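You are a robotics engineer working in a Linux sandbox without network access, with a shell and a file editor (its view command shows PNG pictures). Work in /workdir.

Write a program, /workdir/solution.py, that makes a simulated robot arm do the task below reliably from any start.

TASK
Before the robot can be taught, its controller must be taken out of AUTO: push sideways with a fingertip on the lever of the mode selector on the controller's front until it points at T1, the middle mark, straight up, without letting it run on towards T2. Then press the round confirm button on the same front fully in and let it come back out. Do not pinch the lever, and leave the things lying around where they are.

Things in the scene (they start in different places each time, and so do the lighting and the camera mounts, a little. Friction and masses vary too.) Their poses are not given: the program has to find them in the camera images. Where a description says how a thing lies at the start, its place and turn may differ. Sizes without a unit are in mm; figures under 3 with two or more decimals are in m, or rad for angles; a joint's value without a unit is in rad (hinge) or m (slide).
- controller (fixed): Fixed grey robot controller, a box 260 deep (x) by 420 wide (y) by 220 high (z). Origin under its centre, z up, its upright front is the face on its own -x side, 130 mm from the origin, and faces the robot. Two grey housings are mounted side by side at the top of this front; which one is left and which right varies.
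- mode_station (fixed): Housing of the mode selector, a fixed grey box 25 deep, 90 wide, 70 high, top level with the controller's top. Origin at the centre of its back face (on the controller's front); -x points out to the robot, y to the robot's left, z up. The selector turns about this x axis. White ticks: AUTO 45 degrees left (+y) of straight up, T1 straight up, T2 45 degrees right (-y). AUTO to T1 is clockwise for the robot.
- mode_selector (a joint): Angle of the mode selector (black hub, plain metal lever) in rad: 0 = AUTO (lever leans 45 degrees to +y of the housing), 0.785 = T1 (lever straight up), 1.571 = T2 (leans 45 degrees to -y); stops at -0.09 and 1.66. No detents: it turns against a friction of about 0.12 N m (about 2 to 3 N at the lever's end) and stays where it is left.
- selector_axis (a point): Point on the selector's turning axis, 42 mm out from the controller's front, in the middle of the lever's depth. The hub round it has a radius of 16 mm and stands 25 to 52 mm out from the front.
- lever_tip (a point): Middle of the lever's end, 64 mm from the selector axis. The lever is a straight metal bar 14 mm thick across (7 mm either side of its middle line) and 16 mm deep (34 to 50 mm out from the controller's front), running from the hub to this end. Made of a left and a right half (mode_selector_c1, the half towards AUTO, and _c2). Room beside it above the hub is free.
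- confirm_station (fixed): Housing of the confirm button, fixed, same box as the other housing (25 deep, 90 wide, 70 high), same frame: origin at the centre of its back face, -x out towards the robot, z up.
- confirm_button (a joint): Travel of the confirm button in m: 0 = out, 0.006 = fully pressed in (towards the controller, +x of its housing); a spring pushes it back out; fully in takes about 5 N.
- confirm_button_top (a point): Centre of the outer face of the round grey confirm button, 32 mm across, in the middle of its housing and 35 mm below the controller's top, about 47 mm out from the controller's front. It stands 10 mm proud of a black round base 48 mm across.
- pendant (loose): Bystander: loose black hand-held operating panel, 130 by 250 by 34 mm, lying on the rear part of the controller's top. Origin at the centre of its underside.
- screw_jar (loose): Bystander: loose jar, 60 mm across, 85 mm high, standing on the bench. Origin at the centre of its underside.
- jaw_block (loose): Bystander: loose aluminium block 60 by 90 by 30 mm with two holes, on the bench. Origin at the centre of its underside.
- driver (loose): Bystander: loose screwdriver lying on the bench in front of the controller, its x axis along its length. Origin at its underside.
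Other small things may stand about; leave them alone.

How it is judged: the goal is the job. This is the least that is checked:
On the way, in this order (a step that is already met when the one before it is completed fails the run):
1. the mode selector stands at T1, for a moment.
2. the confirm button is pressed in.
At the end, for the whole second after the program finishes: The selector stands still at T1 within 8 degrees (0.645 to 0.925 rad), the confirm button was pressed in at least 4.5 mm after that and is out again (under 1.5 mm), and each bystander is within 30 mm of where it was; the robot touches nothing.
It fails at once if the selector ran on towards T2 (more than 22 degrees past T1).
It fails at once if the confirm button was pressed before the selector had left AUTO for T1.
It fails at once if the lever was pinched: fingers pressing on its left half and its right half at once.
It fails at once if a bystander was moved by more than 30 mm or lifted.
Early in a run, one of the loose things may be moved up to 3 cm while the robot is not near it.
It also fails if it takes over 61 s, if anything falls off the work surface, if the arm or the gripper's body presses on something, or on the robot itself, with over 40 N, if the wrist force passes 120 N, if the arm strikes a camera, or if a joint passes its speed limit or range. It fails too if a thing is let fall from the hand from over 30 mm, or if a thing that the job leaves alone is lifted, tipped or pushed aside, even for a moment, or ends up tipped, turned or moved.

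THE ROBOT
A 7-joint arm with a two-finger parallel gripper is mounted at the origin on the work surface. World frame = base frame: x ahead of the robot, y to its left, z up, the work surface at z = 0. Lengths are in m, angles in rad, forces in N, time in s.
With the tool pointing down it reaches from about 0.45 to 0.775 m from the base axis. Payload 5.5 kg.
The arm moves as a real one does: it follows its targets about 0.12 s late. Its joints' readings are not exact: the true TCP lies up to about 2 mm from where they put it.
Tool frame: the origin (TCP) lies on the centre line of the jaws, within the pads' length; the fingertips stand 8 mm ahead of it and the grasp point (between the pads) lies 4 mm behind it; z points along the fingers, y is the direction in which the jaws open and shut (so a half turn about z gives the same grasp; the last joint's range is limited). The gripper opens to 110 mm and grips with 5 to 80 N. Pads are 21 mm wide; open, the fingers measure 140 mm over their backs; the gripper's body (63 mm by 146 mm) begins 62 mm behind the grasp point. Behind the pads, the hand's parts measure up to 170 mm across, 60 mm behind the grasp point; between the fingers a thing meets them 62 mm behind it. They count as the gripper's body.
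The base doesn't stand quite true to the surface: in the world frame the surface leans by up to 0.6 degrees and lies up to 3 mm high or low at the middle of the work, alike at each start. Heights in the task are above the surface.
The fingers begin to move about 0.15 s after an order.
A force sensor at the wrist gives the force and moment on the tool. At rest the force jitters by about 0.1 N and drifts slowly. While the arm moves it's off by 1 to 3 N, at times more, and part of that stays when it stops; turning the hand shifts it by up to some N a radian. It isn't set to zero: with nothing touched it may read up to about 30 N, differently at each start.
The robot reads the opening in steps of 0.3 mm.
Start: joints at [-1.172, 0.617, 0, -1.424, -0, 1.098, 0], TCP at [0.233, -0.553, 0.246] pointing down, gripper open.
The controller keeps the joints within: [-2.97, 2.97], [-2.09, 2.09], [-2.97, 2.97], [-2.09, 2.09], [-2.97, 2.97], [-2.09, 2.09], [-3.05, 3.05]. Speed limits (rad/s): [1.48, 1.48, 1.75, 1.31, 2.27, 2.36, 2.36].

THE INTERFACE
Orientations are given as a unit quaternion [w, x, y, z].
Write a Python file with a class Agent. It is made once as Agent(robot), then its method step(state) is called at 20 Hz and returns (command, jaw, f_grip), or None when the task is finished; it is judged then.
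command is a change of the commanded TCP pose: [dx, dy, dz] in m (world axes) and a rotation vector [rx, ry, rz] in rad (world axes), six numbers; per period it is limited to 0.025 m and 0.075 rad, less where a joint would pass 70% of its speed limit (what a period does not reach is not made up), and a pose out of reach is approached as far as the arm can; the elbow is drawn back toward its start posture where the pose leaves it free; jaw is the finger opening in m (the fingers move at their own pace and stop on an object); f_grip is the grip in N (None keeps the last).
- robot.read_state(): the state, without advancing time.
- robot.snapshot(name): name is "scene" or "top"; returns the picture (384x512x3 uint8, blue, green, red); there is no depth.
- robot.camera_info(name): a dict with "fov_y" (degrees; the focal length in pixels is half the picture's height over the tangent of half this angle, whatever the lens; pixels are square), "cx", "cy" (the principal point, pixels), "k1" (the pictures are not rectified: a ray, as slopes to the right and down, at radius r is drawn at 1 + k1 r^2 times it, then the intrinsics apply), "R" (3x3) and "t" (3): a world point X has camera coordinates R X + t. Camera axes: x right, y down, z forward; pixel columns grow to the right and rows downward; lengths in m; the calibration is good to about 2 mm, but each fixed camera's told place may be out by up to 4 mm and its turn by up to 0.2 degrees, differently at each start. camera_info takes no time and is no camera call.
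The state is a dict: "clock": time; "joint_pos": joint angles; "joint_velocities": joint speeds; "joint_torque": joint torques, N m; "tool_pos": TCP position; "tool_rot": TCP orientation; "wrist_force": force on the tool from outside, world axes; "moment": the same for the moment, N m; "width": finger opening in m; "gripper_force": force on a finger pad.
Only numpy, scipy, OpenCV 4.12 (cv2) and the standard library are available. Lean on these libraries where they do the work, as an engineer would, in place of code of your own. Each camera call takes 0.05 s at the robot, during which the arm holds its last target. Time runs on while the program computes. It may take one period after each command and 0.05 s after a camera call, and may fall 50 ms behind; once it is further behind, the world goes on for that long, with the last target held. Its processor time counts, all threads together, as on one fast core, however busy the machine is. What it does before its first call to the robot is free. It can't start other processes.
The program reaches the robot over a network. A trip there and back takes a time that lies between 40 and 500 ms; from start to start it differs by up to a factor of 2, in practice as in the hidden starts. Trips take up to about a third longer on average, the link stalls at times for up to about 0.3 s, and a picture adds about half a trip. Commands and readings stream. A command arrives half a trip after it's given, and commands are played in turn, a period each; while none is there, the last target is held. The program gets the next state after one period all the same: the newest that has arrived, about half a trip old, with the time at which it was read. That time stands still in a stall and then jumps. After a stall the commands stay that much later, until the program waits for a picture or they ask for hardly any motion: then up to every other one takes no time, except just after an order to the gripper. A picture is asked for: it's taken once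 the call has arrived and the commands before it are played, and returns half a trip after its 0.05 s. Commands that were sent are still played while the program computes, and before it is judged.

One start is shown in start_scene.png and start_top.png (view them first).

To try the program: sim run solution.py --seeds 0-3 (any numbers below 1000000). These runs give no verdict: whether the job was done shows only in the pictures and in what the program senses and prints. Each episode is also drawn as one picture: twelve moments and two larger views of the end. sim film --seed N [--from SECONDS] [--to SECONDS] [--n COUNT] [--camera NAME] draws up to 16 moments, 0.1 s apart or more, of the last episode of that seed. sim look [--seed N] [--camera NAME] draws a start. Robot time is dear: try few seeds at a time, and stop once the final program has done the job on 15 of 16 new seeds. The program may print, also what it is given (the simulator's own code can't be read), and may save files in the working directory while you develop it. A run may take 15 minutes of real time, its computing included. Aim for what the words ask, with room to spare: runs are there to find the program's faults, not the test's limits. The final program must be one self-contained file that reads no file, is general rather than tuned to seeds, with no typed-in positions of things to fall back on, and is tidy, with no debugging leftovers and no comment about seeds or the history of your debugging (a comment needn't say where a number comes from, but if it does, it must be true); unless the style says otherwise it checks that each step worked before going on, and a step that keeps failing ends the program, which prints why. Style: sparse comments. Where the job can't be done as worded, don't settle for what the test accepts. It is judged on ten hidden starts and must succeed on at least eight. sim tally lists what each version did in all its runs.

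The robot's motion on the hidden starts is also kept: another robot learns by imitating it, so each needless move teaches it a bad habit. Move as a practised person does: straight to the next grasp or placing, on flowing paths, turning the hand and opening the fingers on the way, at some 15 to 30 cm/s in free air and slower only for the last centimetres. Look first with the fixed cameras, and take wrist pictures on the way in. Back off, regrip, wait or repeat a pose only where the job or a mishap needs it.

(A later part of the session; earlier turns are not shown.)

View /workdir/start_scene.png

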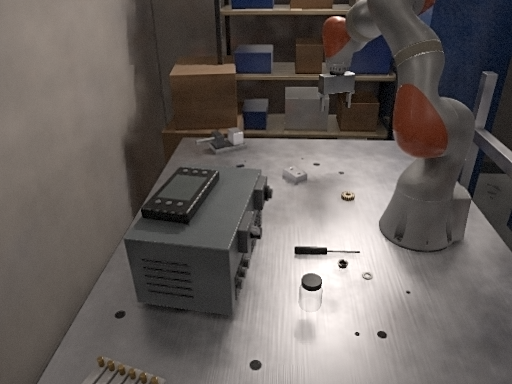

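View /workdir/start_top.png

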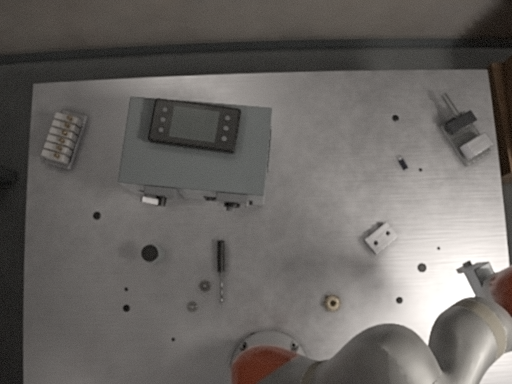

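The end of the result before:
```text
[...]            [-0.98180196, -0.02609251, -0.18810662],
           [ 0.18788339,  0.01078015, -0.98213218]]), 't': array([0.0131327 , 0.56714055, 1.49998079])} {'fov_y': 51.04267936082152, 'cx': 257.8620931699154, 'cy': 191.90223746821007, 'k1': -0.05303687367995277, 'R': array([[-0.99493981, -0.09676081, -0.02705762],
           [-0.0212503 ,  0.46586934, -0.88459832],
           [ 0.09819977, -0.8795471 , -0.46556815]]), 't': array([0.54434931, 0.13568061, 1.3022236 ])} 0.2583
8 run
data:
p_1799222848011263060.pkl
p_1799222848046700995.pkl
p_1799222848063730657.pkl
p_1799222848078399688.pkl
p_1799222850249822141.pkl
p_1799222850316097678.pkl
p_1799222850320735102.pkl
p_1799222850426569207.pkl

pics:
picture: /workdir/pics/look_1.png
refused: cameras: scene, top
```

```bash
cd /workdir; cat > common.py <<'E'
import numpy as np, pickle, glob, cv2
def load():
    return [pickle.load(open(f,'rb')) for f in sorted(glob.glob('data/p_*.pkl'))]
E
python3 -c "
from common import *
D=load()
cv2.imwrite('a.png',np.vstack([np.hstack([d['top'] for d in D[i:i+4]]) for i in (0,4)]))
cv2.imwrite('b.png',np.vstack([np.hstack([d['scene'] for d in D[i:i+4]]) for i in (0,4)]))
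for d in D:
  for n in ('top','scene'):
    i=d[n+'_info'];print(n,-i['R'].T@i['t'])
"
```

View /workdir/a.png

View /workdir/b.png

```text
top [0.29877093 0.02092014 1.60153039]
scene [0.44214958 1.14065451 0.7666252 ]
top [0.28445337 0.03704571 1.60231415]
scene [0.44298687 1.1579283  0.76453047]
top [0.27496001 0.01960209 1.59767588]
scene [0.42606715 1.12768218 0.74280763]
top [0.29098216 0.01003983 1.57447137]
scene [0.42357934 1.15203161 0.77763153]
top [0.28573428 0.03147217 1.58773357]
scene [0.42911582 1.13781213 0.7659082 ]
top [0.31348857 0.00502418 1.58883447]
scene [0.42508063 1.14280028 0.77095751]
top [0.27708947 0.00757049 1.59966218]
scene [0.43903936 1.16624729 0.76490752]
top [0.27463506 0.01175557 1.57993691]
scene [0.4166     1.13482923 0.74102548]
```

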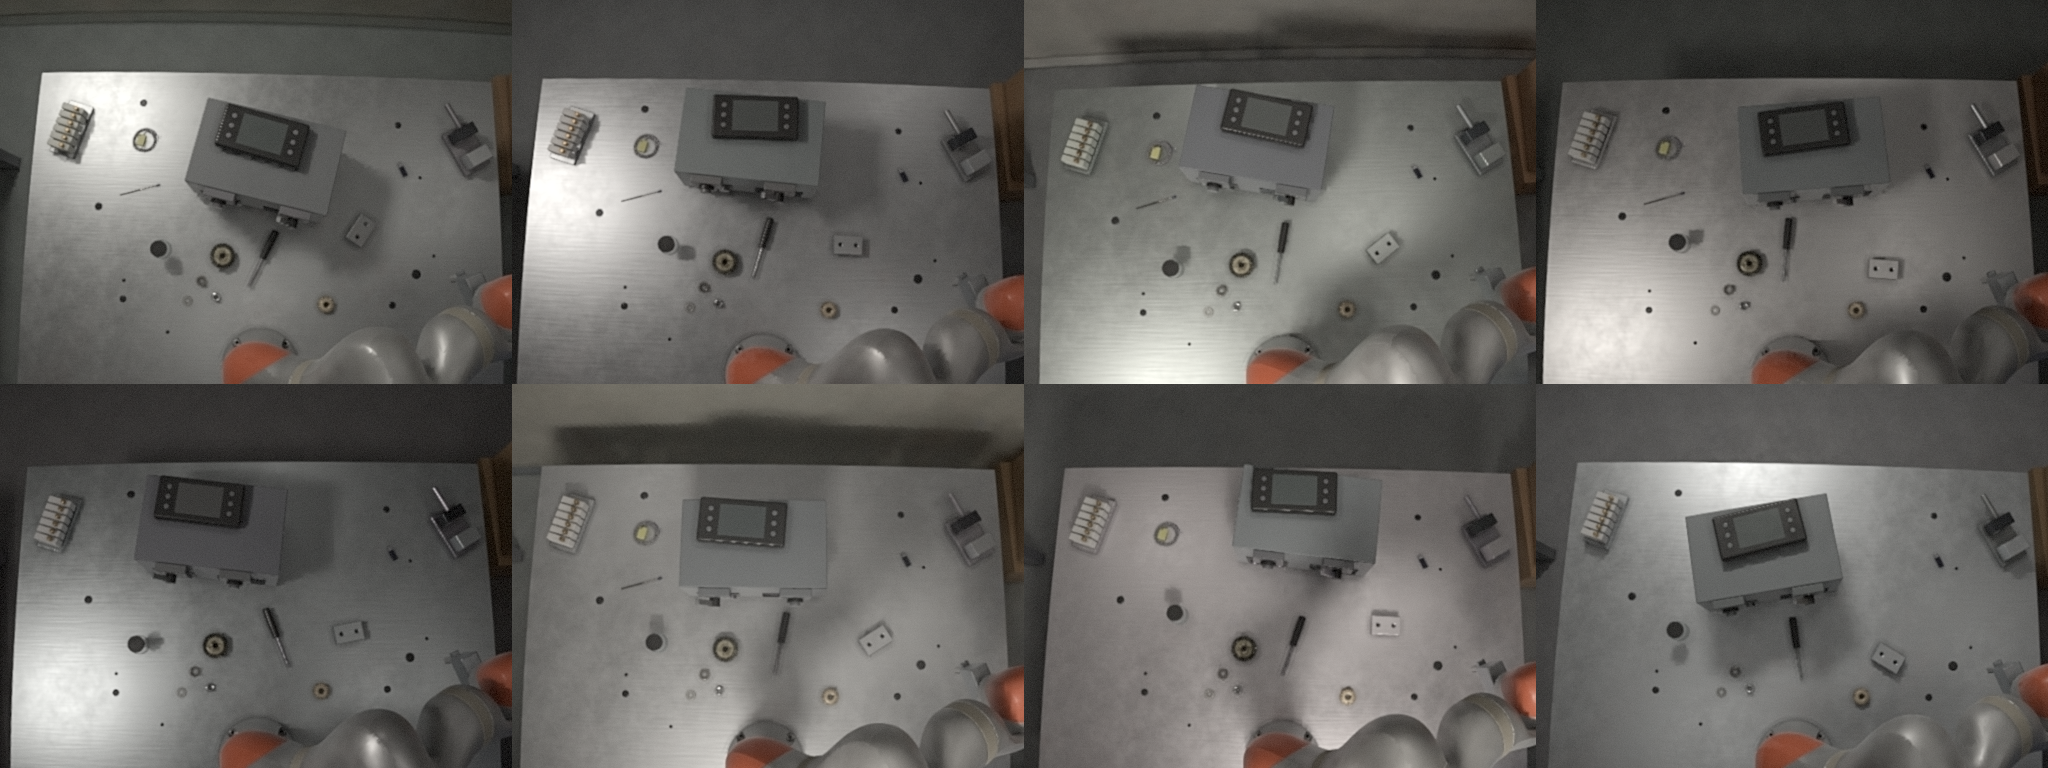

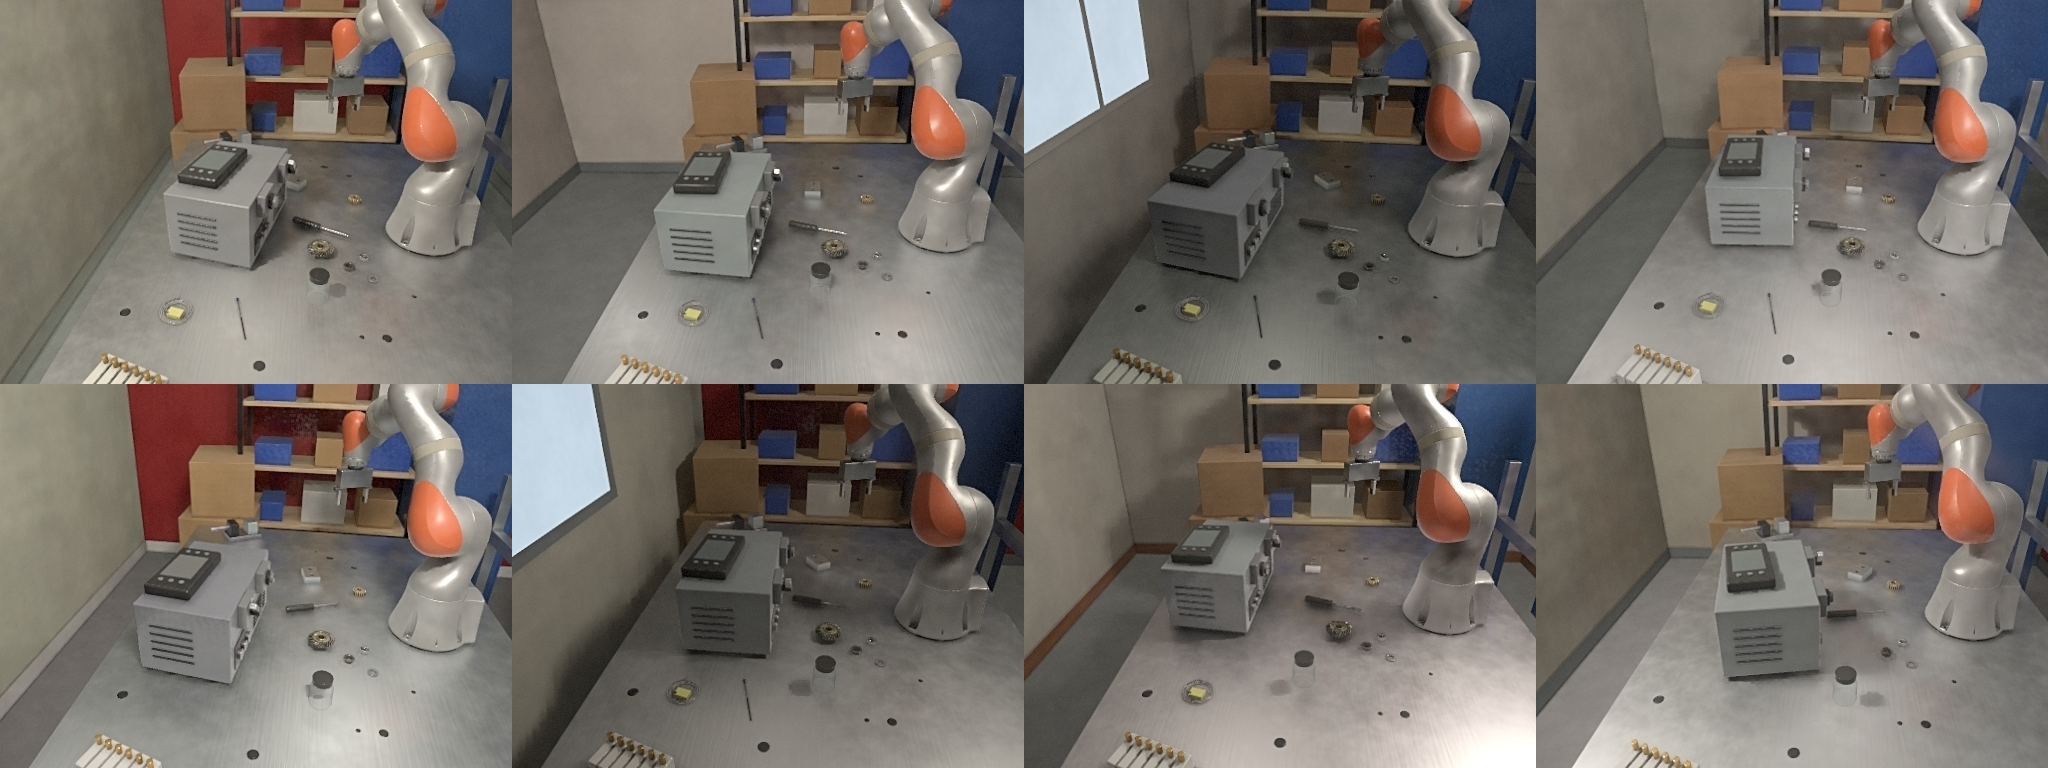

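```bash
cd /workdir; python3 -c "
from common import *
D=load()
ct=[(262,200),(238,185),(230,185),(280,195),(210,190),(240,210),(282,175),(232,210)]
cs=[(262,205),(240,210),(230,210),(255,195),(240,220),(255,195),(225,185),(270,215)]
def crop(im,c,w,h,s):
    a=im[c[1]-h:c[1]+h,c[0]-w:c[0]+w].astype(float); a=np.clip(a*200/np.percentile(a,98),0,255).astype('uint8')
    return cv2.resize(a,None,fx=s,fy=s,interpolation=cv2.INTER_CUBIC)
T=[crop(d['top'],c,85,38,6) for d,c in zip(D,ct)]
S=[crop(d['scene'],c,42,75,6) for d,c in zip(D,cs)]
cv2.imwrite('a.png',np.vstack([np.hstack(T[i:i+2]) for i in (0,2,4,6)]))
cv2.imwrite('b.png',np.vstack([np.hstack(S[i:i+4]) for i in (0,4)]))
"
```

View /workdir/a.png

View /workdir/b.png

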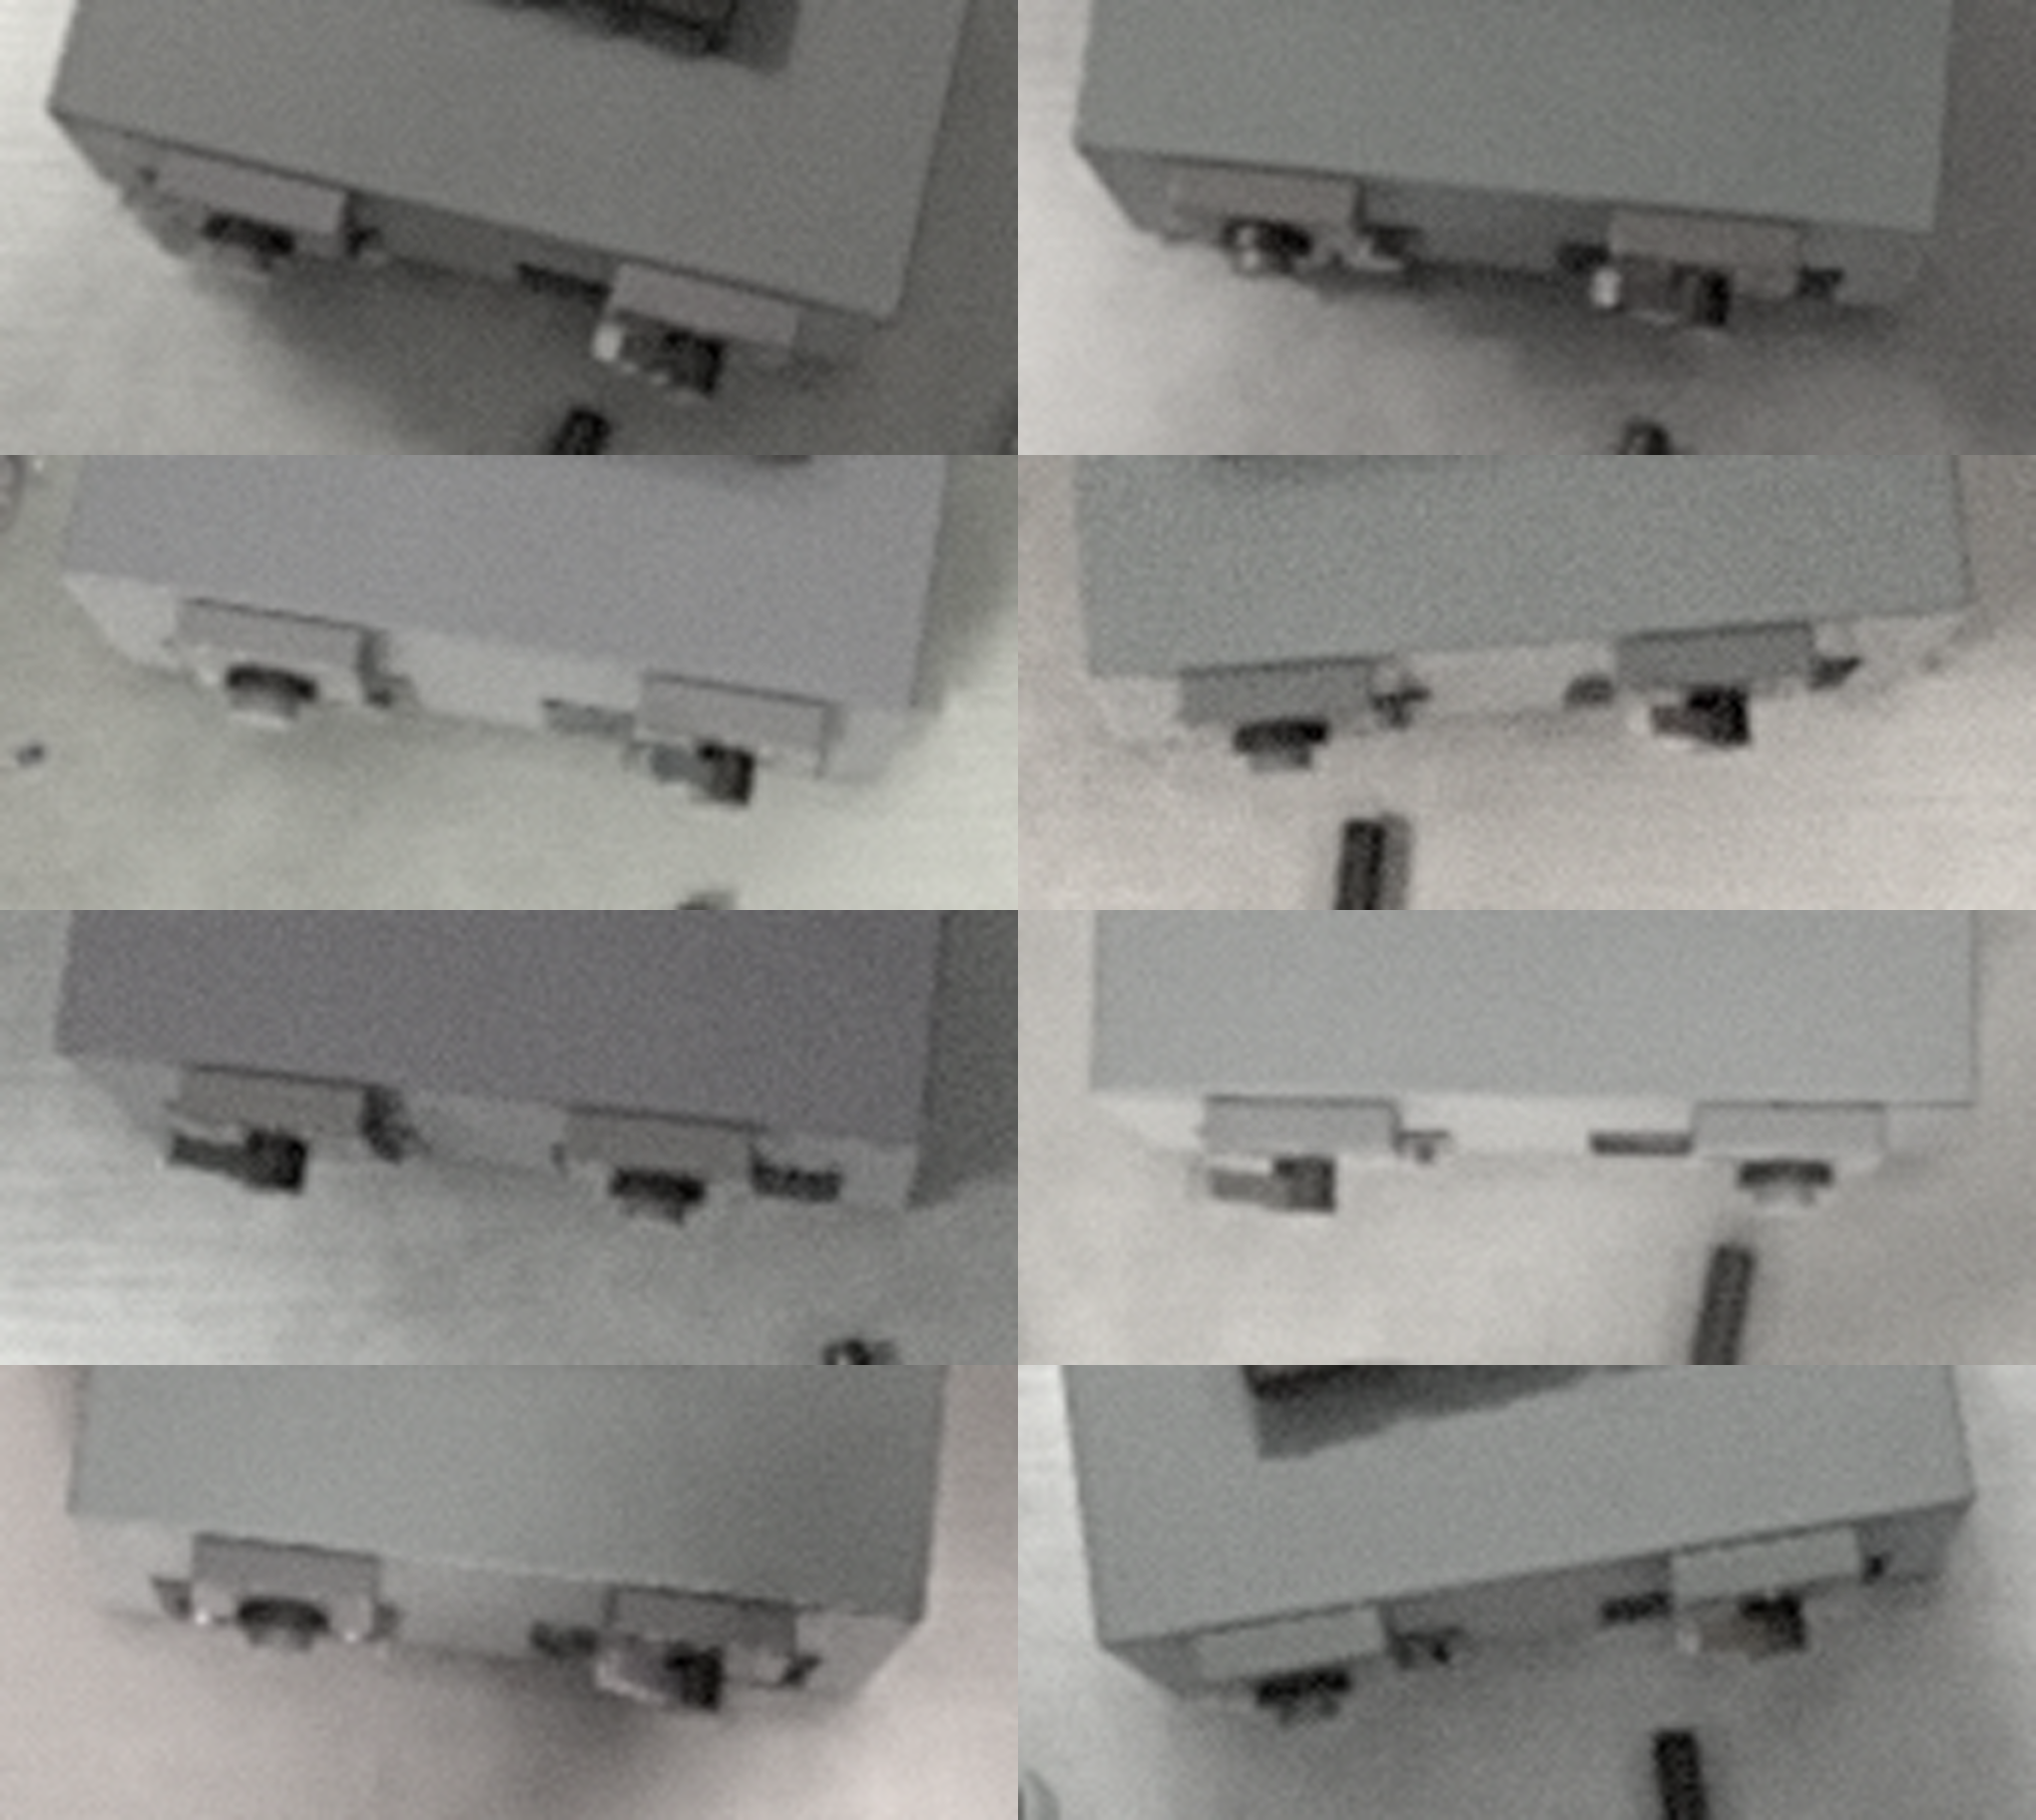

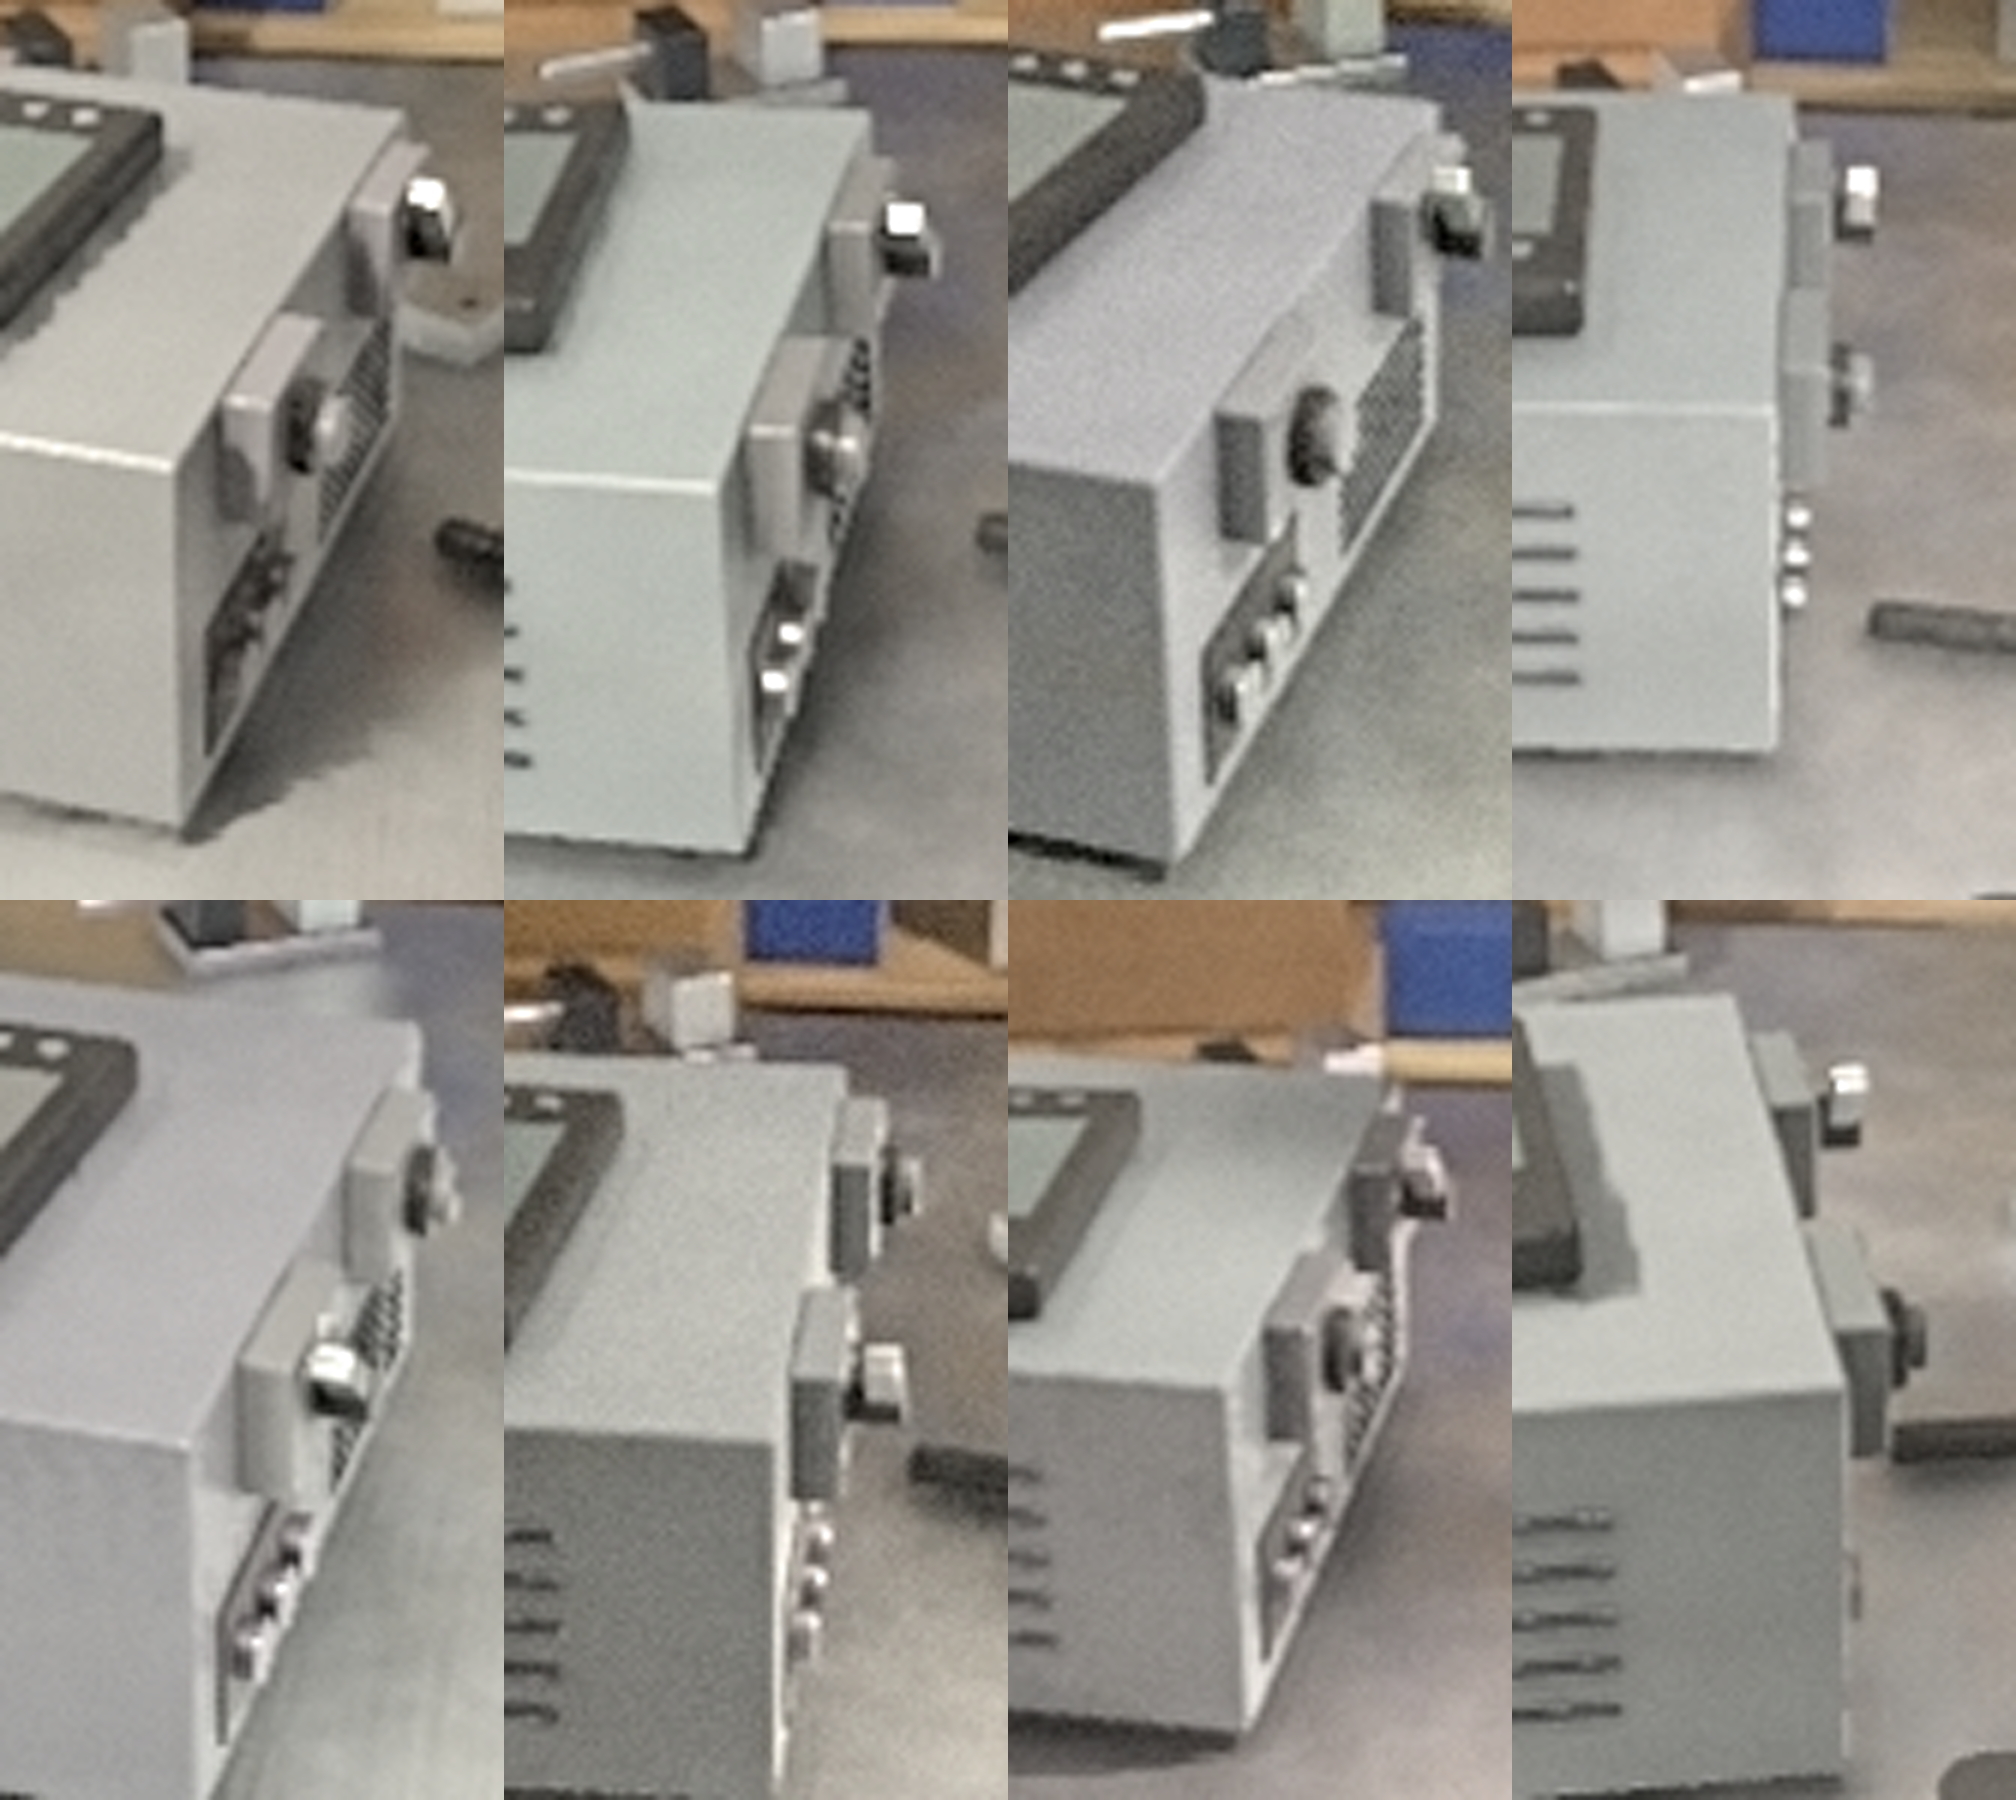

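```bash
cd /workdir; cat > vis.py <<'E'
import cv2
import numpy as np
from scipy.optimize import least_squares
from scipy.spatial.transform import Rotation

DEPTH, WIDTH, HEIGHT = 0.260, 0.420, 0.220

class View:
    def __init__(self, picture, info):
        self.image = np.log(picture.astype(np.float32) + 12.0)
        self.R, self.t = np.asarray(info["R"], float), np.asarray(info["t"], float)
        self.focal = 0.5 * picture.shape[0] / np.tan(np.radians(info["fov_y"]) / 2)
        self.centre = np.array([info["cx"], info["cy"]])
        self.k1 = info["k1"]
        self.eye = -self.R.T @ self.t
        self.shift = np.zeros(2)

    def project(self, points):
        cam = points @ self.R.T + self.t
        ray = cam[..., :2] / cam[..., 2:]
        ray = ray * (1 + self.k1 * np.sum(ray ** 2, -1, keepdims=True))
        return ray * self.focal + self.centre + self.shift

    def sample(self, pixels):
        return cv2.remap(self.image, pixels.astype(np.float32), None, cv2.INTER_CUBIC, borderMode=cv2.BORDER_REPLICATE)

def place(pose, local):
    """pose = x,y,z,yaw of the middle of the top front edge"""
    c, s = np.cos(pose[3]), np.sin(pose[3])
    return np.asarray(local) @ np.array([[c, s, 0], [-s, c, 0], [0, 0, 1]]) + pose[:3]

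def coarse(views):
    cell = 0.004
    u = np.arange(-0.40, 0.40, cell); v = np.arange(-0.56, 0.56, cell)
    grid = np.stack(np.meshgrid(u, v, [0.0], indexing="ij"), -1)[:, :, 0]
    mid = np.array([0.68, 0, HEIGHT])
    flat = [w.sample(w.project(grid + mid)) for w in views]
    nd, nw = round(DEPTH / cell), round(WIDTH / cell)
    best = []
    for yaw in np.radians(np.arange(-32, 32.1, 1.5)):
        turned = place(np.array([0, 0, 0, yaw]), grid)
        where = np.dstack([(turned[..., 1] - v[0]) / cell, (turned[..., 0] - u[0]) / cell]).astype(np.float32)
        across = along = 0
        for im in flat:
            im = cv2.remap(im, where, None, cv2.INTER_LINEAR, borderMode=cv2.BORDER_REPLICATE)
            def strength(dx, dy):
                g = cv2.blur(cv2.Sobel(im, cv2.CV_32F, dx, dy), (1 + 10 * dy, 1 + 10 * dx))
                g = np.sqrt(cv2.transform(g * g, np.ones((1, 3)) / 3)) / 4
                return cv2.dilate(g / (g + 0.08), np.ones((1 + 2 * dy, 1 + 2 * dx)))
            across = across + strength(0, 1); along = along + strength(1, 0)
        across = cv2.blur(across, (nw, 1), anchor=(0, 0))[:, :-nw]
        along = cv2.blur(along, (1, nd), anchor=(0, 0))[:-nd]
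        score = across[:-nd] + across[nd:] + along[:, :-nw] + along[:, nw:]
        i, j = np.unravel_index(score.argmax(), score.shape)
        best.append((score[i, j] / 8, np.append(place(np.append(mid, yaw), [u[i], v[j] + WIDTH / 2, 0]), yaw)))
    return sorted(best, key=lambda b: -b[0])
E
cat > t1.py <<'E'
from common import *; from vis import *; import time
cv2.setNumThreads(1)
D=load();T=[]
for d in D:
    V=[View(d[n],d[n+'_info']) for n in ('top','scene')]
    t=time.process_time();b=coarse(V);p=b[0][1]
    far=[s for s,q in b if np.linalg.norm(q[:2]-p[:2])>0.03]
    print(round(time.process_time()-t,2),round(b[0][0],2),far[:1],p.round(3))
    row=[]
    for n,w in zip(('top','scene'),V):
        im=d[n].copy()
        c=w.project(place(p,[[0,-.21,0],[0,.21,0],[.26,.21,0],[.26,-.21,0]]))
        cv2.polylines(im,[(c*16).astype('int32')],True,(0,0,255),1,cv2.LINE_AA,4);row.append(im)
    T.append(np.vstack(row))
cv2.imwrite('a.png',np.vstack([np.hstack(T[i:i+4]) for i in (0,4)]))
E
python3 t1.py
```

View /workdir/a.png

```text
0.12 0.73 [np.float32(0.5503807)] [ 0.506  0.028  0.22  -0.218]
0.12 0.62 [np.float32(0.48808366)] [ 0.573  0.068  0.22  -0.087]
0.12 0.64 [np.float32(0.5010109)] [ 0.581  0.099  0.22  -0.192]
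0.11 0.59 [np.float32(0.48741442)] [ 0.544 -0.068  0.22   0.07 ]
0.12 0.64 [np.float32(0.46626705)] [ 0.564  0.144  0.22  -0.113]
0.12 0.68 [np.float32(0.49616048)] [ 0.516  0.043  0.22  -0.009]
0.12 0.68 [np.float32(0.5207174)] [ 0.607 -0.052  0.22  -0.087]
0.12 0.76 [np.float32(0.55967367)] [0.491 0.086 0.22  0.201]
```

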